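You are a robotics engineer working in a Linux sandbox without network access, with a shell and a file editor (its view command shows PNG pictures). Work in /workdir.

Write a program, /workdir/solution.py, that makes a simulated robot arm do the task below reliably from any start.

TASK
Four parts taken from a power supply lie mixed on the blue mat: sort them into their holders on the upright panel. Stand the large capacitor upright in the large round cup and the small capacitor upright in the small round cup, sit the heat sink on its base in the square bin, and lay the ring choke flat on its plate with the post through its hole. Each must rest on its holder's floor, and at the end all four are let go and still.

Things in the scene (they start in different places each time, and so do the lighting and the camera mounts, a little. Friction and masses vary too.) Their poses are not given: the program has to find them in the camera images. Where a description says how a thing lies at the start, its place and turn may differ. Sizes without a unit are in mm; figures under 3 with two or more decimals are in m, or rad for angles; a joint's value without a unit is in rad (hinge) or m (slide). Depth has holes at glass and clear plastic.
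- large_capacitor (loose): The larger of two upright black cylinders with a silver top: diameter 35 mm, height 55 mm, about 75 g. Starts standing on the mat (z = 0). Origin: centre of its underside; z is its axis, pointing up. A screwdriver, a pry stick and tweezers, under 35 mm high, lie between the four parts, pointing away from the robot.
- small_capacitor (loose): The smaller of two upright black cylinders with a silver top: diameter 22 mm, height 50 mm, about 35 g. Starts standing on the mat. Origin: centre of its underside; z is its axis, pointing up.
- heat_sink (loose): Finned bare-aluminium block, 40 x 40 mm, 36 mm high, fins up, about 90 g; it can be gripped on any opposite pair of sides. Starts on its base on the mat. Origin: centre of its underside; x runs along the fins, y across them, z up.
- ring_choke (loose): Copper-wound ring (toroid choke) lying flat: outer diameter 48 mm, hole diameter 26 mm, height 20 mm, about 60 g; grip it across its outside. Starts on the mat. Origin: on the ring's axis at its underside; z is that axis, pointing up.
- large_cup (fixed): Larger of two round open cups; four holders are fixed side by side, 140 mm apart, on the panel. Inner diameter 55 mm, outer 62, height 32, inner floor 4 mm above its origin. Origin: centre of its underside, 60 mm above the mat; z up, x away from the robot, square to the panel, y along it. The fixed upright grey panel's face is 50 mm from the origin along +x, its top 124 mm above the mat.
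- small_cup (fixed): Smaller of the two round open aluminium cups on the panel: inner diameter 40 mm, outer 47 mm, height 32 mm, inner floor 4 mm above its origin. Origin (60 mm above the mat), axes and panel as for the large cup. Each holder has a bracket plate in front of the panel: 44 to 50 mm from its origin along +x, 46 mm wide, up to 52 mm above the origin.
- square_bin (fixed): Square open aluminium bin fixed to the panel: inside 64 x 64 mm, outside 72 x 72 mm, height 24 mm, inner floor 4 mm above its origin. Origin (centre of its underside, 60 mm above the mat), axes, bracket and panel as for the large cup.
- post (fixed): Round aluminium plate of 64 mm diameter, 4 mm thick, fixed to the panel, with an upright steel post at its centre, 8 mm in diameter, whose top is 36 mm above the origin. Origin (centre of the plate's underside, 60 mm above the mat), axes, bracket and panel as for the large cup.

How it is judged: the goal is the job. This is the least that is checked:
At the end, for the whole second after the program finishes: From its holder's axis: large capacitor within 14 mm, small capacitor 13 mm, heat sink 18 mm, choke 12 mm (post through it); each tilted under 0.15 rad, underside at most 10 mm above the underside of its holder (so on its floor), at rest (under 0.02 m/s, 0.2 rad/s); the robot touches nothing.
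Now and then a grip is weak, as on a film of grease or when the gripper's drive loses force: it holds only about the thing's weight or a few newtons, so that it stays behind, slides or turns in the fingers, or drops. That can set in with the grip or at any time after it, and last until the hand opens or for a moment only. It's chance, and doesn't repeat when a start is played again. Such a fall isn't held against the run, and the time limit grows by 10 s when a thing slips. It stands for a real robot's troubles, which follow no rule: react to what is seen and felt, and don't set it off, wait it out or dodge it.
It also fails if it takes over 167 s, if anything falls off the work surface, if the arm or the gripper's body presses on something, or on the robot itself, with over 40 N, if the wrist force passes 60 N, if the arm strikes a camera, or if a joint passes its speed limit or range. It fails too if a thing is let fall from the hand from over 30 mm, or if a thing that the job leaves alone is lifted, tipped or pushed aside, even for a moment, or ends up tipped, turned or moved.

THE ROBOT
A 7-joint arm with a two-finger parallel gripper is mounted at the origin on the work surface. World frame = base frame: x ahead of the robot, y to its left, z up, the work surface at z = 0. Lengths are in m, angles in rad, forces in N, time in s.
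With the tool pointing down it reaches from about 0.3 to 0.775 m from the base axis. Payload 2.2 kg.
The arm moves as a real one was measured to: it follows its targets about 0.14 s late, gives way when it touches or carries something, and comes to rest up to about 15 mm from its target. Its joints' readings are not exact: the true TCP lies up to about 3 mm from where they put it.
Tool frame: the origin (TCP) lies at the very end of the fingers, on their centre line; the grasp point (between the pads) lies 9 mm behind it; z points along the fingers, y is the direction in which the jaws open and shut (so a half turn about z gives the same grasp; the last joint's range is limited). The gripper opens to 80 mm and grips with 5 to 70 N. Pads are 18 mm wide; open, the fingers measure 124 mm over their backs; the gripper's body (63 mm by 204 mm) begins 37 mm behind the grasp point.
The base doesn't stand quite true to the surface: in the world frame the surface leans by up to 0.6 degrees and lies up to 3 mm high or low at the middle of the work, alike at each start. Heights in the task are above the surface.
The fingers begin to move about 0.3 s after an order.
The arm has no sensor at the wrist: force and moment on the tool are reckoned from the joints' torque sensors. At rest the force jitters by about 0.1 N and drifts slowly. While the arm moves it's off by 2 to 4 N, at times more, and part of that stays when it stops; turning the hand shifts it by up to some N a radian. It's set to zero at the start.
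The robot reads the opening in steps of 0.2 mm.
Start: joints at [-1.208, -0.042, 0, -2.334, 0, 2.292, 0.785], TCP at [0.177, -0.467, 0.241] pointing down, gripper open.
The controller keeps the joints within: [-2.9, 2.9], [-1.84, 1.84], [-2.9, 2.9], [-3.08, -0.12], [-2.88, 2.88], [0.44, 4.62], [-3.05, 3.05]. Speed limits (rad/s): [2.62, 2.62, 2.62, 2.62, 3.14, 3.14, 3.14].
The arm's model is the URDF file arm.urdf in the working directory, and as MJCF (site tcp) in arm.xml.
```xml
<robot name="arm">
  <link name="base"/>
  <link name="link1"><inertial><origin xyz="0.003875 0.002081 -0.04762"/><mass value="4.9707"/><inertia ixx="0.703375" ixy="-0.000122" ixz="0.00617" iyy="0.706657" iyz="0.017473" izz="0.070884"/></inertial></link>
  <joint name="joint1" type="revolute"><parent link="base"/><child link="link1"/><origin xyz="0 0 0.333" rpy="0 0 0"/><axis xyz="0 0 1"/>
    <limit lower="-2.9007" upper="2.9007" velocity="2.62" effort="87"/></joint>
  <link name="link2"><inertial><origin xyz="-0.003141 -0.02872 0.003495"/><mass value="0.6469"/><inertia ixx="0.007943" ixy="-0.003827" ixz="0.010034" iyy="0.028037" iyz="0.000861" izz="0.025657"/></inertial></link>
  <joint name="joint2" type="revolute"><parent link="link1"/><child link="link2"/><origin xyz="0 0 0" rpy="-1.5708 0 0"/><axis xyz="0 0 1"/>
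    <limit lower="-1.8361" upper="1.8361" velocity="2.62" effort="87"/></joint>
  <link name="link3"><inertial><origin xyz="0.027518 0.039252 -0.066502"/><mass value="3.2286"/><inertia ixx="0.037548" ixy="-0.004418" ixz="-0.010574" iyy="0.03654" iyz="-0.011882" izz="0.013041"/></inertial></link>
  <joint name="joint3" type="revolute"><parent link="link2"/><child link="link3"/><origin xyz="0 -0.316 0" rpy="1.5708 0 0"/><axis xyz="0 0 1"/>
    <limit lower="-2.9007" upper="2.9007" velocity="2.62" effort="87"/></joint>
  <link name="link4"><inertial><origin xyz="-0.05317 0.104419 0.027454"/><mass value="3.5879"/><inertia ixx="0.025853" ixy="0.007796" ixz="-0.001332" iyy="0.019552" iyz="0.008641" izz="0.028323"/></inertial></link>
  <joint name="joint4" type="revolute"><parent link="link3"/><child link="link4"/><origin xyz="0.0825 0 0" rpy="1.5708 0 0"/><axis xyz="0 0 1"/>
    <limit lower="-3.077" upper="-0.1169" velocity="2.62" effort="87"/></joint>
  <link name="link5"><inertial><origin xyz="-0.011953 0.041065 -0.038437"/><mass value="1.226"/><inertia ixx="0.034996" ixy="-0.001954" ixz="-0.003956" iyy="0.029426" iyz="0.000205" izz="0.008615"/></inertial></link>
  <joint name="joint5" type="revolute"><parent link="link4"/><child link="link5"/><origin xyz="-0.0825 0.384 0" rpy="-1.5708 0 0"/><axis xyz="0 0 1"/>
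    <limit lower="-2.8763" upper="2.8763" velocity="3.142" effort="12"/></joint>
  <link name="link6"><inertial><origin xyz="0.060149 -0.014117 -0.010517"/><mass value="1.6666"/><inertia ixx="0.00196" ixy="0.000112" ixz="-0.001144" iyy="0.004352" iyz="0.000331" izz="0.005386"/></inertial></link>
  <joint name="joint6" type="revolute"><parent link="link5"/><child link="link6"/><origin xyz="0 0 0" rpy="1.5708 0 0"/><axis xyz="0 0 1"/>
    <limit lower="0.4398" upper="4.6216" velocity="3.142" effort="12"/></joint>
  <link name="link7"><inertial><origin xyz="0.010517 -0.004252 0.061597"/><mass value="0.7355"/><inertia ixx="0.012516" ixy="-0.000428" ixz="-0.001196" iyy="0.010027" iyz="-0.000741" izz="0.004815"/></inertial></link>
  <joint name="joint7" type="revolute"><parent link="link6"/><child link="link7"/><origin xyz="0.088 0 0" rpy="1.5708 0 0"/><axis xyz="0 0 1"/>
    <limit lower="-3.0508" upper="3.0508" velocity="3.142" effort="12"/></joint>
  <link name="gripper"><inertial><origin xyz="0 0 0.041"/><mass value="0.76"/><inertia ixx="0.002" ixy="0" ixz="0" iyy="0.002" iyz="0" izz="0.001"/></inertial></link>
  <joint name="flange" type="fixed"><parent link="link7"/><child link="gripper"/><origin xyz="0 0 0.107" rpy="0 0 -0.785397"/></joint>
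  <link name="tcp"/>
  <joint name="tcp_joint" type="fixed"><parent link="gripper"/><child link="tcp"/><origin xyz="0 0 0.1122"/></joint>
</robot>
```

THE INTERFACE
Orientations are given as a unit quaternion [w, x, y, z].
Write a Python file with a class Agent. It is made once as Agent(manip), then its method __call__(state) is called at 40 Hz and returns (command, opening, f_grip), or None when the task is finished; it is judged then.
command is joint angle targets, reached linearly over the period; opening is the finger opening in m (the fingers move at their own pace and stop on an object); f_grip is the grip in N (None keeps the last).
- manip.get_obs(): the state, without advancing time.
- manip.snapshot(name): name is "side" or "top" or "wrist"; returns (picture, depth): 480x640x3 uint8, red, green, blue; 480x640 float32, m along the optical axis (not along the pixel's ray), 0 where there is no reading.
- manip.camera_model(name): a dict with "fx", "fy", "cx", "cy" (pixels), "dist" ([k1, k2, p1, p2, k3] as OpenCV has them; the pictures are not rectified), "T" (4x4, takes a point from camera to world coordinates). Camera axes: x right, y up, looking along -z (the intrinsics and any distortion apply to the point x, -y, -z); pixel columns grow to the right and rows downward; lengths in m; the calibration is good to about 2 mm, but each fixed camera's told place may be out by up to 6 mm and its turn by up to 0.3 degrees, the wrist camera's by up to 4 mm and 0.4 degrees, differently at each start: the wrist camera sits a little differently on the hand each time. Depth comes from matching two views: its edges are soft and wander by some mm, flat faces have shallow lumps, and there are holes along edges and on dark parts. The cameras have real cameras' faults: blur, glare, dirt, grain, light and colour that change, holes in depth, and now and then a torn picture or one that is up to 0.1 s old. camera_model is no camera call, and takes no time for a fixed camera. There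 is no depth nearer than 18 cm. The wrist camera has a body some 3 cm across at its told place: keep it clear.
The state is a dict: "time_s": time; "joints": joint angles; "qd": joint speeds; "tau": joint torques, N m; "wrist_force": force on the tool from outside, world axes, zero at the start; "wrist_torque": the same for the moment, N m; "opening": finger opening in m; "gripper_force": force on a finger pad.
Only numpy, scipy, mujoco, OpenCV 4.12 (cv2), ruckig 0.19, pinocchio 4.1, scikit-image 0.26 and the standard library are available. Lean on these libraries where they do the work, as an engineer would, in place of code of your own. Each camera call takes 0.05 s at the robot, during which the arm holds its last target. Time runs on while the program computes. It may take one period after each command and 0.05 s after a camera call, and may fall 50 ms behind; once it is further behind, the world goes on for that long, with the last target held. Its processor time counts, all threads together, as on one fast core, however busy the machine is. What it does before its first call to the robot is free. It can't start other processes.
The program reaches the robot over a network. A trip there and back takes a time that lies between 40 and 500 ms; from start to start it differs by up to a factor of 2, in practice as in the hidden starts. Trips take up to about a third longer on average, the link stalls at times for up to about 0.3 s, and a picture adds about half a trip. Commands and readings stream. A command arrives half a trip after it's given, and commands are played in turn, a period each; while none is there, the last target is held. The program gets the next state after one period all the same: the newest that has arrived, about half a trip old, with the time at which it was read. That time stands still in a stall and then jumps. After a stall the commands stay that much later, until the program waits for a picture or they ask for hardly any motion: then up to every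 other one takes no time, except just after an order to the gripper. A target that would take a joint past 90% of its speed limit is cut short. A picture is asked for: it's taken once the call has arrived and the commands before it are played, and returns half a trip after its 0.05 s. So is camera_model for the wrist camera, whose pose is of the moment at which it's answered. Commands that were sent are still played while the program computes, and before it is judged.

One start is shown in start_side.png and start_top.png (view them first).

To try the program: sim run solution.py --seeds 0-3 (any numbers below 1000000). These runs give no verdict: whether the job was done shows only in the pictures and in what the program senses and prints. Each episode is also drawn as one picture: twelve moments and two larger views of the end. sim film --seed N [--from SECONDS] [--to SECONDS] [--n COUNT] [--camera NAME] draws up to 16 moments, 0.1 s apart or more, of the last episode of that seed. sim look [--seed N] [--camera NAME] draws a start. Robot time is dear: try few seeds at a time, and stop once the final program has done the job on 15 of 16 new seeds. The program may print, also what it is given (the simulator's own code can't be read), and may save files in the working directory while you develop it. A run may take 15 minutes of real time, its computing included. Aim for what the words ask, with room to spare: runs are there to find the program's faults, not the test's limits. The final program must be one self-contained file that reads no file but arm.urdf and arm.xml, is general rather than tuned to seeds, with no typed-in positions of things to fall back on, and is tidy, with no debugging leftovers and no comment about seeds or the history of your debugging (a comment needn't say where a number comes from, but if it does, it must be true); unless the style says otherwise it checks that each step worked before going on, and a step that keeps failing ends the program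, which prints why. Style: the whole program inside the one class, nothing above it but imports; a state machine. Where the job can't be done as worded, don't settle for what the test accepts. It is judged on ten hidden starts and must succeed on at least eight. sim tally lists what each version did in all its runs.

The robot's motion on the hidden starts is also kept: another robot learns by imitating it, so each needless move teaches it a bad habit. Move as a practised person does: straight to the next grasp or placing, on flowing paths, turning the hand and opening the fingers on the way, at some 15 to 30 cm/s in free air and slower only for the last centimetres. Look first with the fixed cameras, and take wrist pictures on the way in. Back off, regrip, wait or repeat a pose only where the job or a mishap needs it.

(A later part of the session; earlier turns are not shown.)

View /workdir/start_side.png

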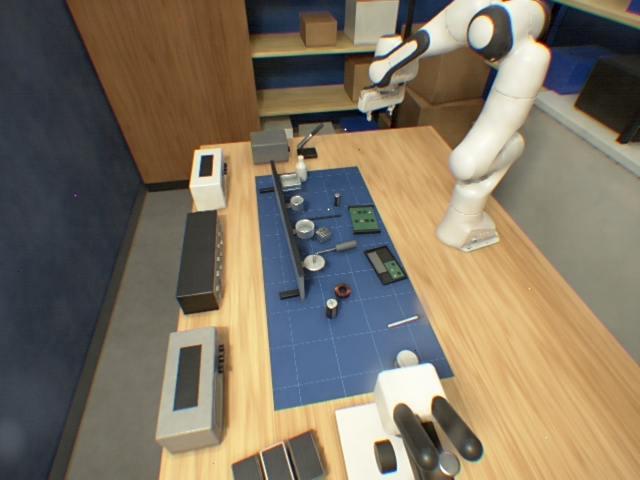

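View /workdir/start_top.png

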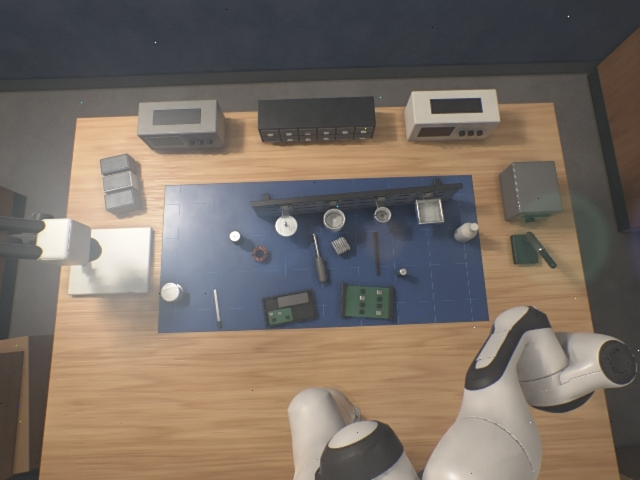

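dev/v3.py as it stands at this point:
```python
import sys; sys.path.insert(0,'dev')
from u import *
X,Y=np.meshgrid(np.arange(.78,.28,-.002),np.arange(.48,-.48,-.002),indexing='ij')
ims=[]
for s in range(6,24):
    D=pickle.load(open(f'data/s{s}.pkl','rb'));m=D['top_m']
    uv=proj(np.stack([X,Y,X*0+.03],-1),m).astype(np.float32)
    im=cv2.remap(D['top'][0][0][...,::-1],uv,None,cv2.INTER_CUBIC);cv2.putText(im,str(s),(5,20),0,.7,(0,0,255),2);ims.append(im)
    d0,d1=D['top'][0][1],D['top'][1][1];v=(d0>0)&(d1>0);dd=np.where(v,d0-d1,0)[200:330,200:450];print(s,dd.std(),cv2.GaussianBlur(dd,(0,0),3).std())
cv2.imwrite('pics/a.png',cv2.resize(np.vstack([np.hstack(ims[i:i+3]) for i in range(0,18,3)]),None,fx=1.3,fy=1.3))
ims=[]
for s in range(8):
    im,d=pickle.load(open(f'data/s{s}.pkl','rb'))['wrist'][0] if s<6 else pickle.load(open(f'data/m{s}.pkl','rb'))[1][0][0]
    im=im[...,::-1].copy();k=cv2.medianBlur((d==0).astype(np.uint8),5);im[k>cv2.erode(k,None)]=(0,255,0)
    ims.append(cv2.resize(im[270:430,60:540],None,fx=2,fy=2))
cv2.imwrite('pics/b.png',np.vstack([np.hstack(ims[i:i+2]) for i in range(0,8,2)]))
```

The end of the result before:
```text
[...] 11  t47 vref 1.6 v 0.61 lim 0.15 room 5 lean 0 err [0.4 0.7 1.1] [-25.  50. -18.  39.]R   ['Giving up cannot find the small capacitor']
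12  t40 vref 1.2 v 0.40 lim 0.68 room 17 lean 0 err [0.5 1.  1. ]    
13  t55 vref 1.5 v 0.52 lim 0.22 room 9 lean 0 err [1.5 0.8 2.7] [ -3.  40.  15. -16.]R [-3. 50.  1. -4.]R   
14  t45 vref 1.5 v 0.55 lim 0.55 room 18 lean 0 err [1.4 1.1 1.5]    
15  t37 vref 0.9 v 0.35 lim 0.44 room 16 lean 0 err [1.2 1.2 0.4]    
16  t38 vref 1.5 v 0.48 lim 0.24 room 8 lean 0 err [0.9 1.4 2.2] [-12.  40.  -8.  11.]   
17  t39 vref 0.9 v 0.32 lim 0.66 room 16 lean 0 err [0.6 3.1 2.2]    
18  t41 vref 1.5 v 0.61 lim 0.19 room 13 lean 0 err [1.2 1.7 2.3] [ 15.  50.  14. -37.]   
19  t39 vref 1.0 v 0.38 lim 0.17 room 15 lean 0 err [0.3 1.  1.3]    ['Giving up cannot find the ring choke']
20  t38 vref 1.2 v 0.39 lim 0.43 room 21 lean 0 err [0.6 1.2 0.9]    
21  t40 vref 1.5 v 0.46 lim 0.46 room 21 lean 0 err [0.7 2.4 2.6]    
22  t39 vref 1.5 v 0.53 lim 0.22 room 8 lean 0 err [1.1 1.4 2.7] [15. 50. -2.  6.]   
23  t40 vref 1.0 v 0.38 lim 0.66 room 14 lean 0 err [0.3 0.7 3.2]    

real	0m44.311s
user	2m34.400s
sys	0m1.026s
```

```bash
cd /workdir && sim run solution.py --seeds 100-103; sim tally | tail -2
```

```text
seed 100: ran (42.96 s, 0.67 s of it while the program computed)
  peaks (forces smoothed over 0.04 s; joint_speed as a share of its limit): {'wrist_N': 3.69, 'joint_speed': 0.31}
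  printed:
    All four parts are in their holders.
seed 101: ran (44.83 s, 0.77 s of it while the program computed)
  peaks (forces smoothed over 0.04 s; joint_speed as a share of its limit): {'wrist_N': 6.91, 'joint_speed': 0.42}
  printed:
    7.7 s: the heat sink slipped out of the fingers.
    All four parts are in their holders.
seed 102: ran (42.28 s, 0.56 s of it while the program computed)
  peaks (forces smoothed over 0.04 s; joint_speed as a share of its limit): {'wrist_N': 9.34, 'joint_speed': 0.37}
  printed:
    All four parts are in their holders.
seed 103: ran (42.09 s, 0.69 s of it while the program computed)
  peaks (forces smoothed over 0.04 s; joint_speed as a share of its limit): {'wrist_N': 3.26, 'joint_speed': 0.45}
  printed:
    All four parts are in their holders.
seed 100 drawn, picture: /workdir/pics/film_45_100.png
seed 101 drawn, picture: /workdir/pics/film_45_101.png
seed 102 drawn, picture: /workdir/pics/film_45_102.png
seed 103 drawn, picture: /workdir/pics/film_45_103.png
4 run
version 10, dev/dbg.py: 1 runs, on seeds 20; peak wrist force 4 N, highest fall 155 mm, largest shift of a thing to be left alone 0 mm
version 11, solution.py as it stands: 4 runs, on seeds 100-103; peak wrist force 9 N, highest fall 0 mm, largest shift of a thing to be left alone 0 mm
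```

View /workdir/pics/film_45_101.png

```bash
cd /workdir && python -c "import cv2;print(cv2.imread('pics/film_45_100.png').shape)"; md5sum solution.py
```

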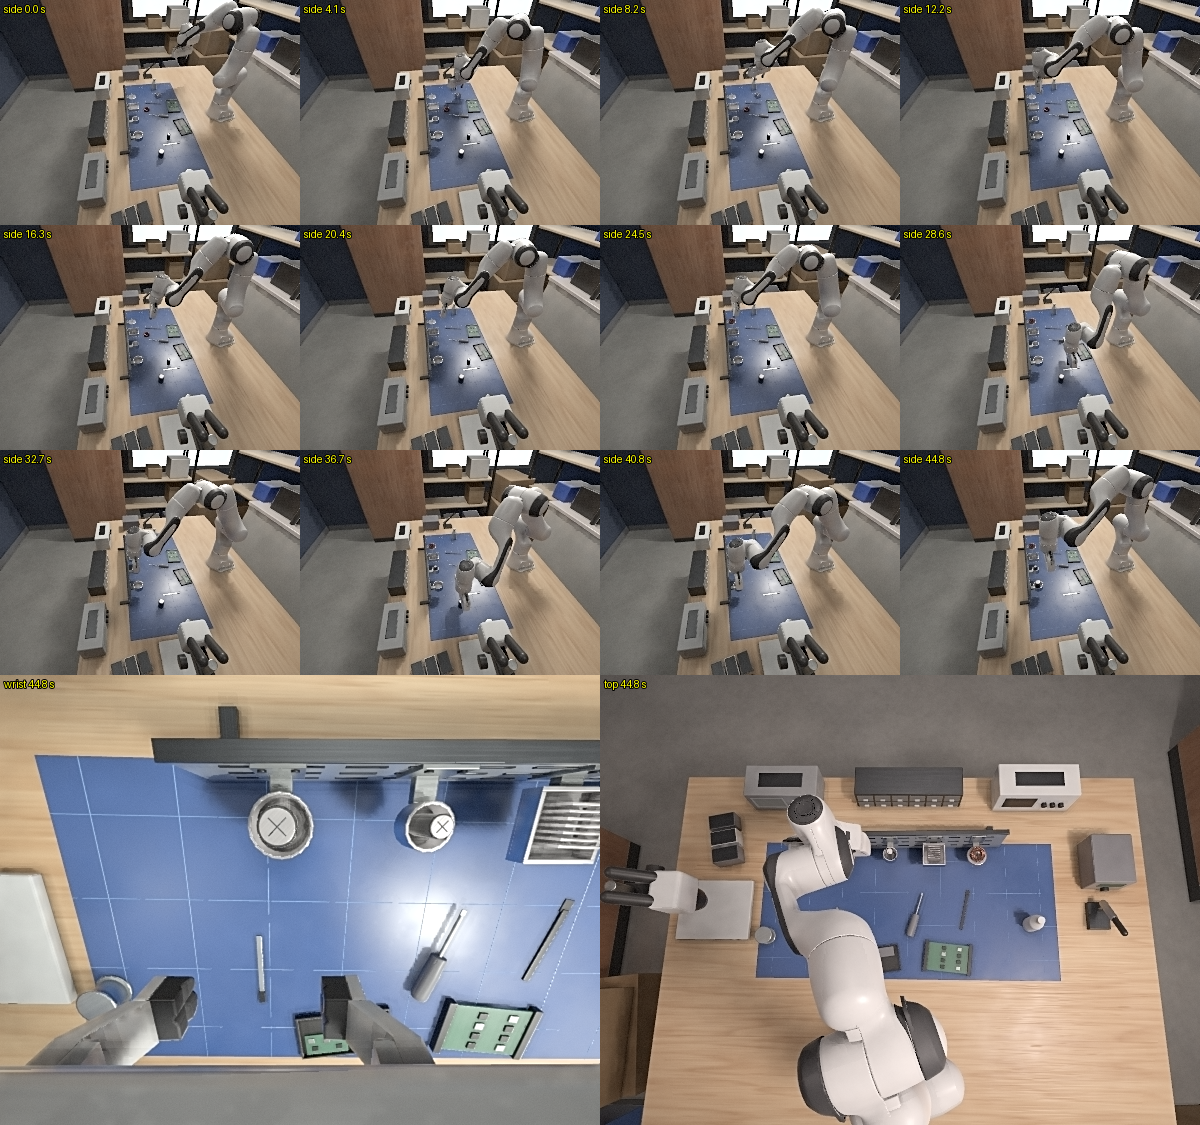

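```text
(1125, 1200, 3)
b675eca73a85ed3621184c98760a15da  solution.py
```

```bash
cd /workdir && sim run solution.py --seeds 104-107 | sed 's/(forces smoothed.*limit)//; /printed:/d'; sim tally | tail -1
cat > dev/ends.py <<'E'
import cv2,glob,sys,os,numpy as np
ims=[]
for s in sys.argv[1:]:
    im=cv2.imread(max(glob.glob(f'pics/film_*_{s}.png'),key=os.path.getmtime))[675:]
    im=np.hstack([im[:300,:600],cv2.resize(im[130:280,740:1040],(600,300),interpolation=cv2.INTER_CUBIC)[:,100:550]]);cv2.putText(im,s,(500,25),0,.8,(0,255,255),2);ims.append(im)
ims+=[ims[0]*0]*(len(ims)%2)
cv2.imwrite('pics/a.png',np.vstack([np.hstack(ims[i:i+2]) for i in range(0,len(ims),2)]))
E
python dev/ends.py 100 101 102 103 104 105 106 107
```

View /workdir/pics/a.png

```text
seed 104: ran (46.16 s, 0.8 s of it while the program computed)
  peaks : {'wrist_N': 6.07, 'joint_speed': 0.35}
    7.6 s: the heat sink slipped out of the fingers.
    All four parts are in their holders.
seed 105: ran (45.92 s, 0.79 s of it while the program computed)
  peaks : {'wrist_N': 3.54, 'joint_speed': 0.51}
    All four parts are in their holders.
seed 106: ran (41.7 s, 0.6 s of it while the program computed)
  peaks : {'wrist_N': 4.7, 'joint_speed': 0.41}
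    All four parts are in their holders.
seed 107: ran (41.42 s, 0.61 s of it while the program computed)
  peaks : {'wrist_N': 4.47, 'joint_speed': 0.4}
    All four parts are in their holders.
seed 104 drawn, picture: /workdir/pics/film_49_104.png
seed 105 drawn, picture: /workdir/pics/film_49_105.png
seed 106 drawn, picture: /workdir/pics/film_49_106.png
seed 107 drawn, picture: /workdir/pics/film_49_107.png
4 run
version 11, solution.py as it stands: 8 runs, on seeds 100-107; peak wrist force 9 N, highest fall 0 mm, largest shift of a thing to be left alone 0 mm
```

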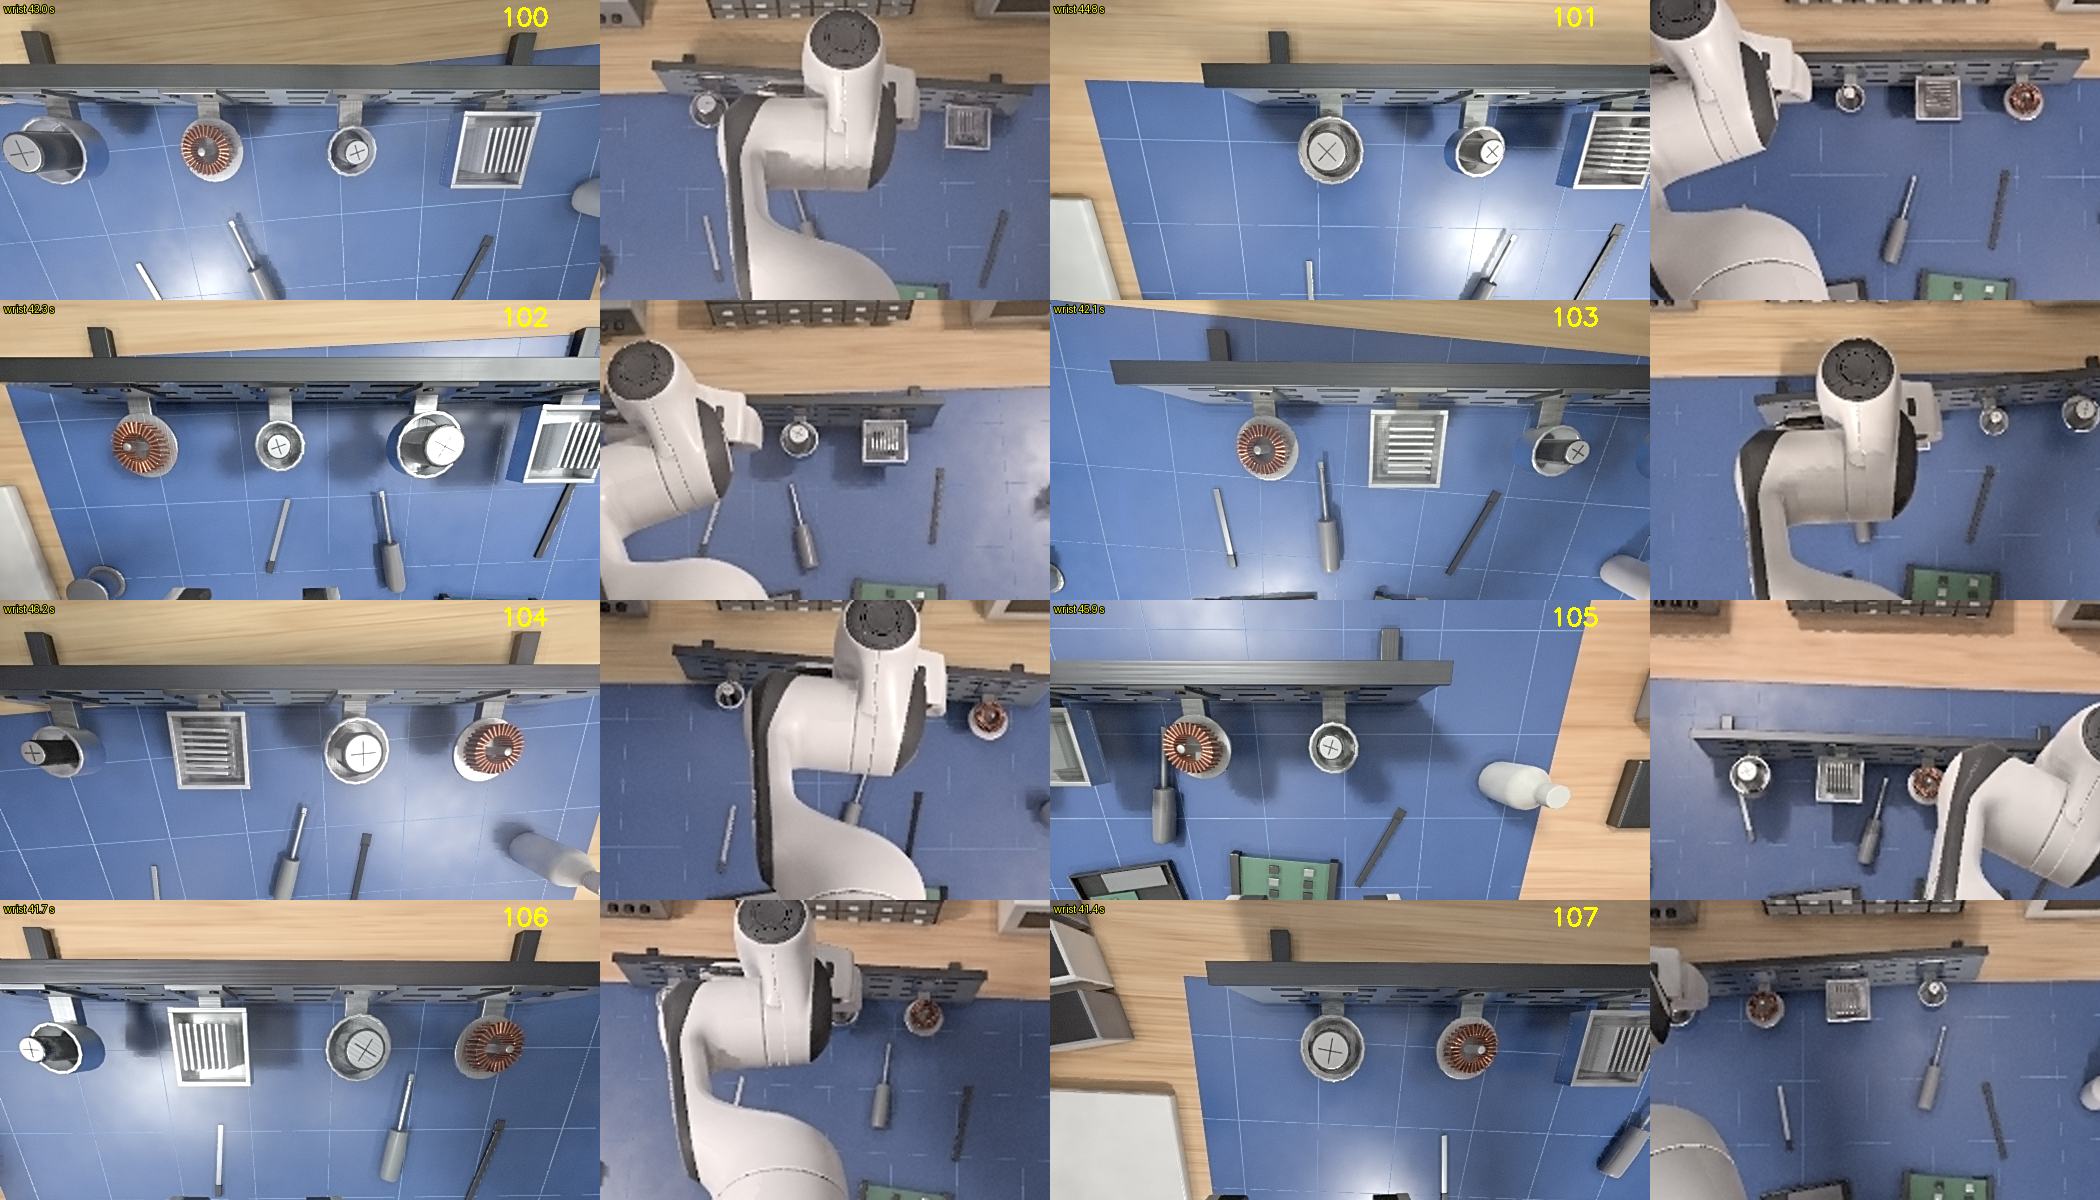

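```bash
cd /workdir && sim film --seed 104 --from 4.2 --to 7.2 --n 16 --camera wrist; sim film --seed 101 --from 4.2 --to 7.2 --n 16 --camera wrist
```

```text
picture: /workdir/pics/part_3_104.png
picture: /workdir/pics/part_4_101.png
```

View /workdir/pics/part_3_104.png

View /workdir/pics/part_4_101.png

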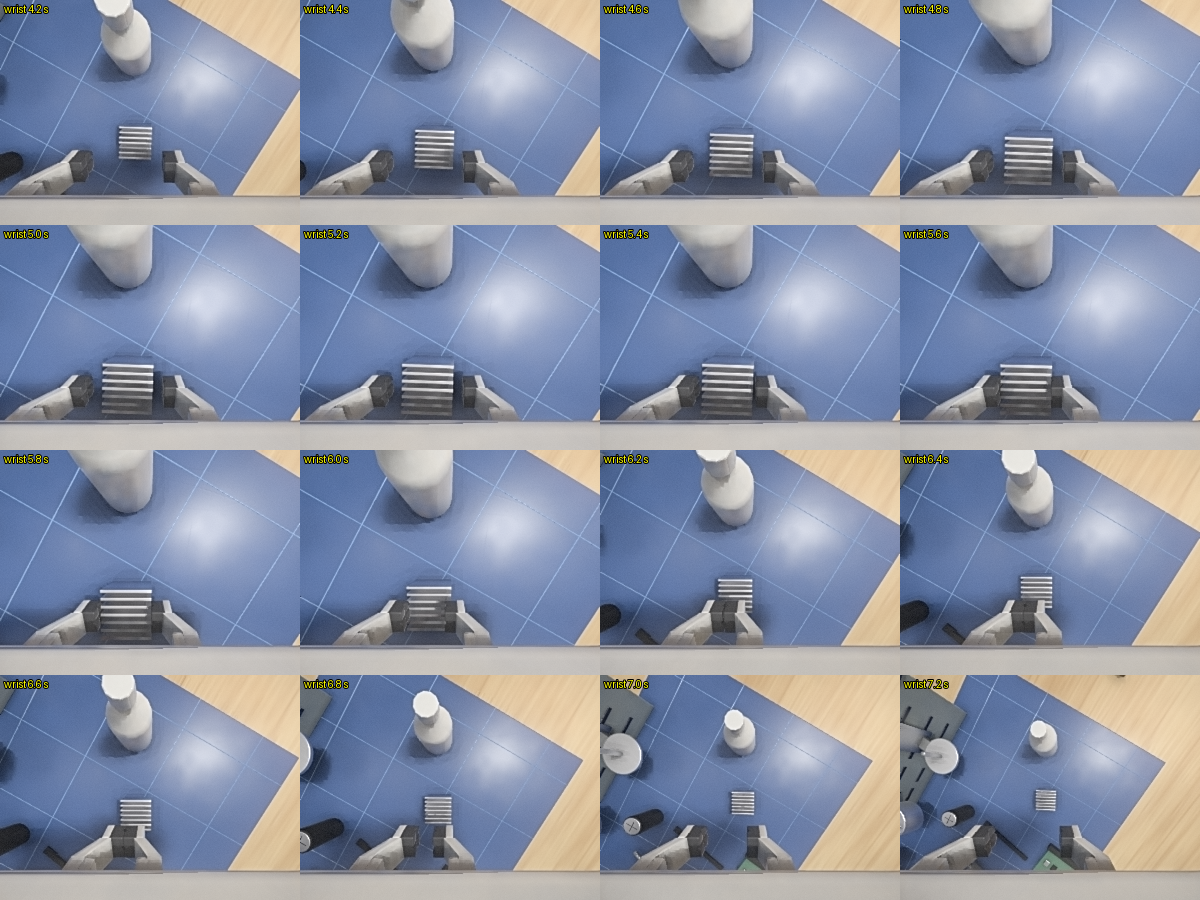

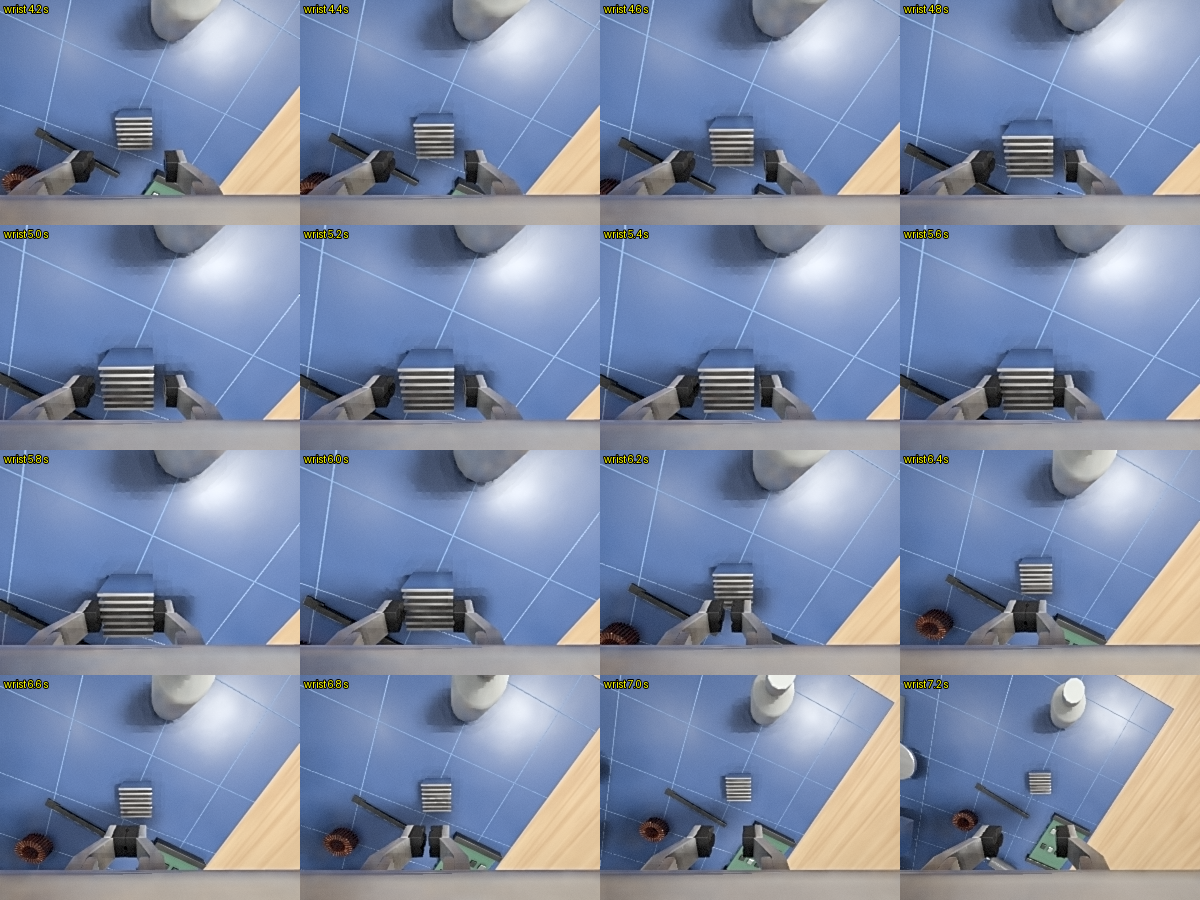

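```bash
cd /workdir && sim run solution.py --seeds 108-111 | sed 's/(forces smoothed.*limit)//; /printed:/d'; sim tally | tail -1; python dev/ends.py 108 109 110 111
```

View /workdir/pics/a.png

```text
seed 108: ran (42.23 s, 0.53 s of it while the program computed)
  peaks : {'wrist_N': 3.74, 'joint_speed': 0.49}
    All four parts are in their holders.
seed 109: ran (41.71 s, 0.59 s of it while the program computed)
  peaks : {'wrist_N': 3.91, 'joint_speed': 0.6}
    All four parts are in their holders.
seed 110: ran (42.83 s, 0.51 s of it while the program computed)
  peaks : {'wrist_N': 4.29, 'joint_speed': 0.42}
    All four parts are in their holders.
seed 111: ran (42.66 s, 0.51 s of it while the program computed)
  peaks : {'wrist_N': 4.1, 'joint_speed': 0.45}
    All four parts are in their holders.
seed 108 drawn, picture: /workdir/pics/film_53_108.png
seed 109 drawn, picture: /workdir/pics/film_53_109.png
seed 110 drawn, picture: /workdir/pics/film_53_110.png
seed 111 drawn, picture: /workdir/pics/film_53_111.png
4 run
version 11, solution.py as it stands: 12 runs, on seeds 100-111; peak wrist force 9 N, highest fall 1 mm, largest shift of a thing to be left alone 0 mm
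```

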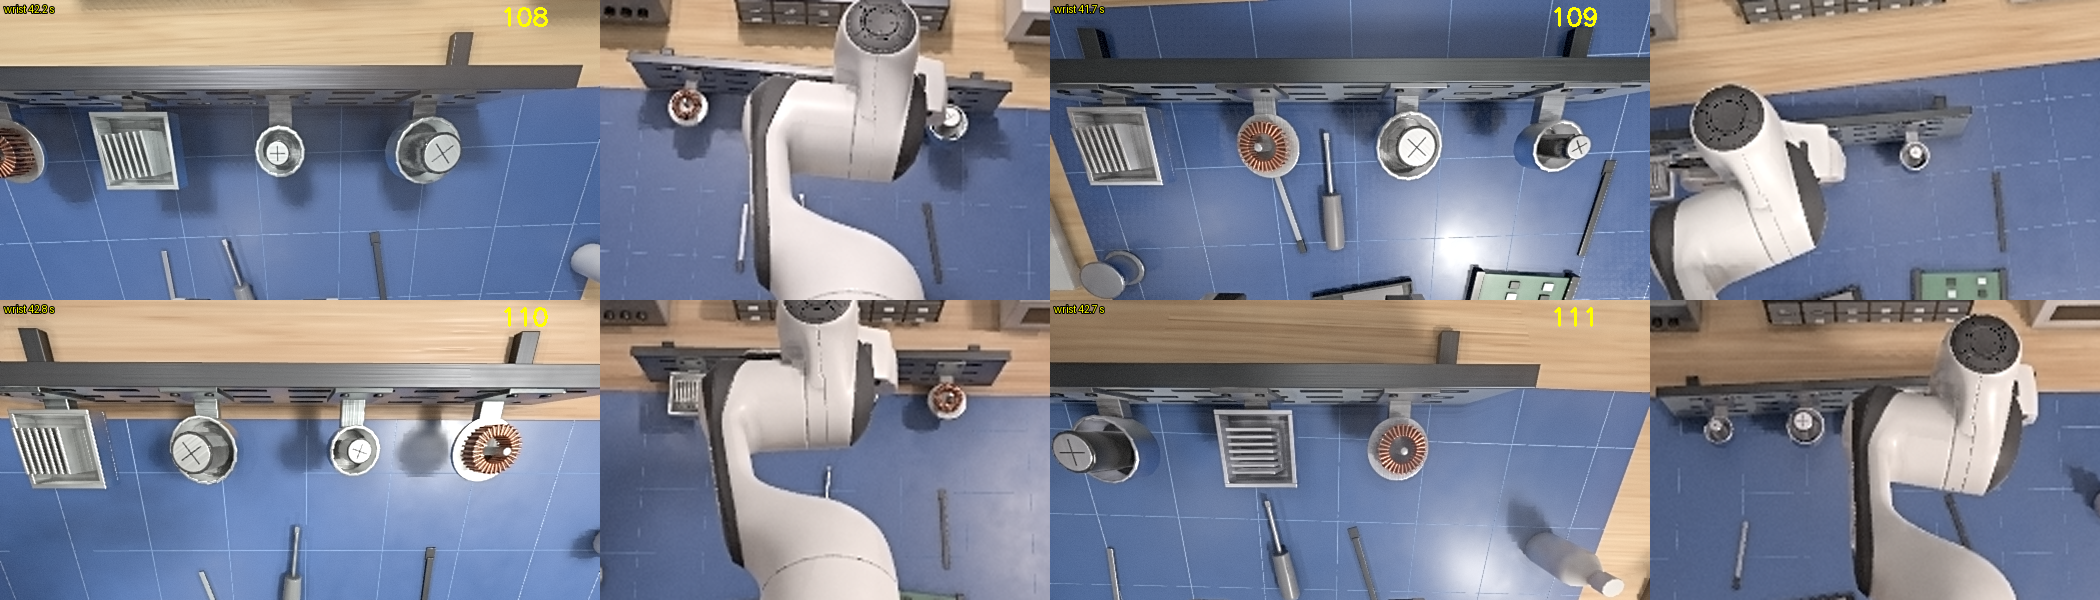

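```bash
cd /workdir && sim run solution.py --seeds 112-115 | sed 's/(forces smoothed.*limit)//; /printed:/d'; sim tally | tail -1; python dev/ends.py 112 113 114 115; md5sum solution.py; grep -n -i -E "seed|debug|last_|open\(\"|print\(" solution.py
```

View /workdir/pics/a.png

```text
seed 112: ran (43.78 s, 0.54 s of it while the program computed)
  peaks : {'wrist_N': 4.97, 'joint_speed': 0.39}
    All four parts are in their holders.
seed 113: ran (47.16 s, 0.63 s of it while the program computed)
  peaks : {'wrist_N': 7.09, 'joint_speed': 0.33}
    7.9 s: the heat sink slipped out of the fingers.
    All four parts are in their holders.
seed 114: ran (45.43 s, 0.5 s of it while the program computed)
  peaks : {'wrist_N': 3.95, 'joint_speed': 0.43}
    17.8 s: the large capacitor slipped out of the fingers.
    All four parts are in their holders.
seed 115: ran (40.73 s, 0.47 s of it while the program computed)
  peaks : {'wrist_N': 3.73, 'joint_speed': 0.42}
    All four parts are in their holders.
seed 112 drawn, picture: /workdir/pics/film_57_112.png
seed 113 drawn, picture: /workdir/pics/film_57_113.png
seed 114 drawn, picture: /workdir/pics/film_57_114.png
seed 115 drawn, picture: /workdir/pics/film_57_115.png
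4 run
version 11, solution.py as it stands: 16 runs, on seeds 100-115; peak wrist force 9 N, highest fall 1 mm, largest shift of a thing to be left alone 0 mm
b675eca73a85ed3621184c98760a15da  solution.py
131:            print(f"Giving up: {why}.")
138:        print(f"{self.state['time_s']:.1f} s: {why}.")
348:            print("All four parts are in their holders.")
```

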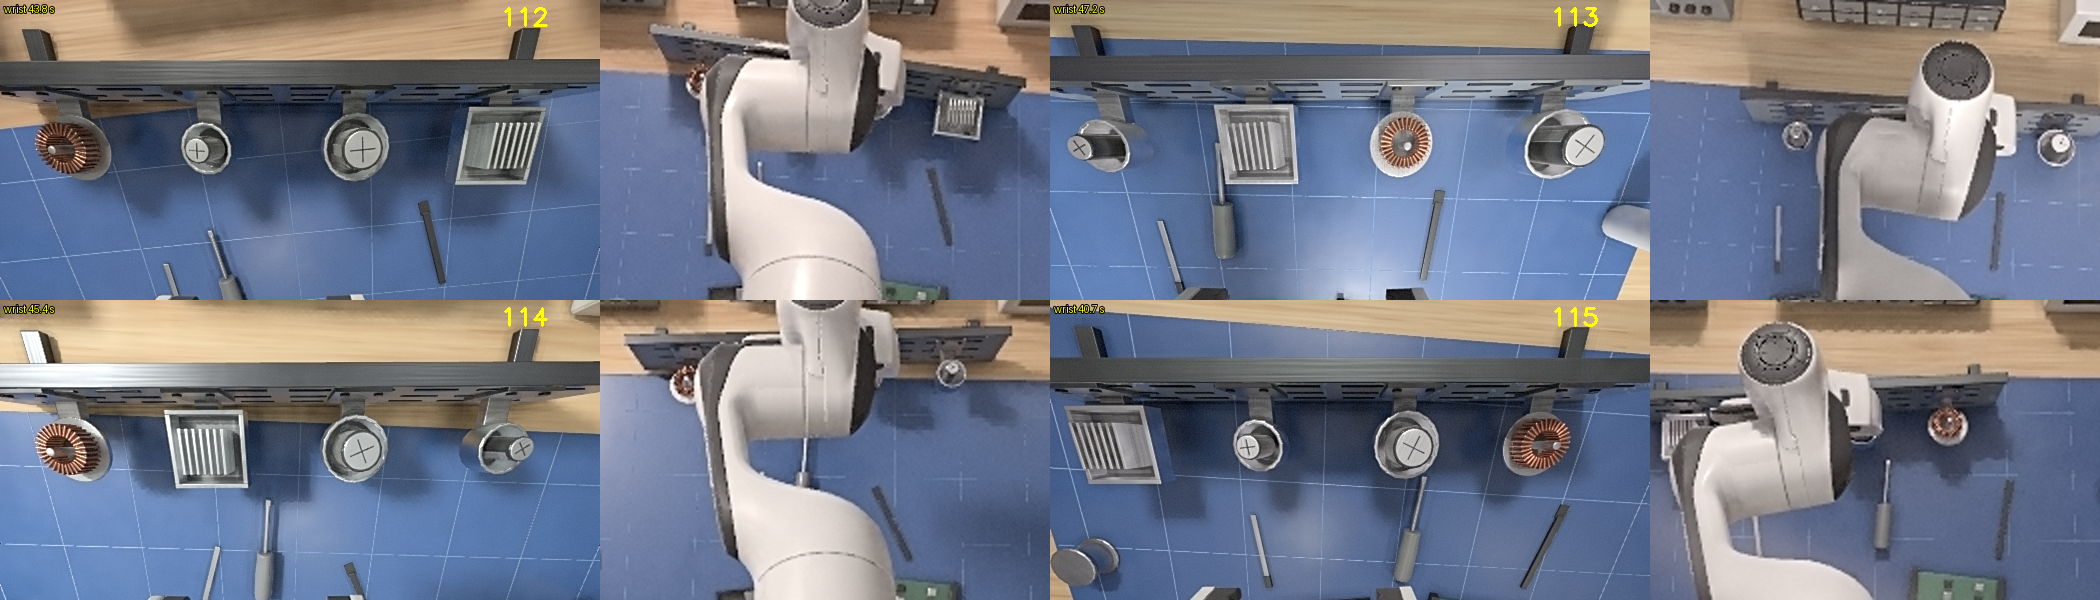

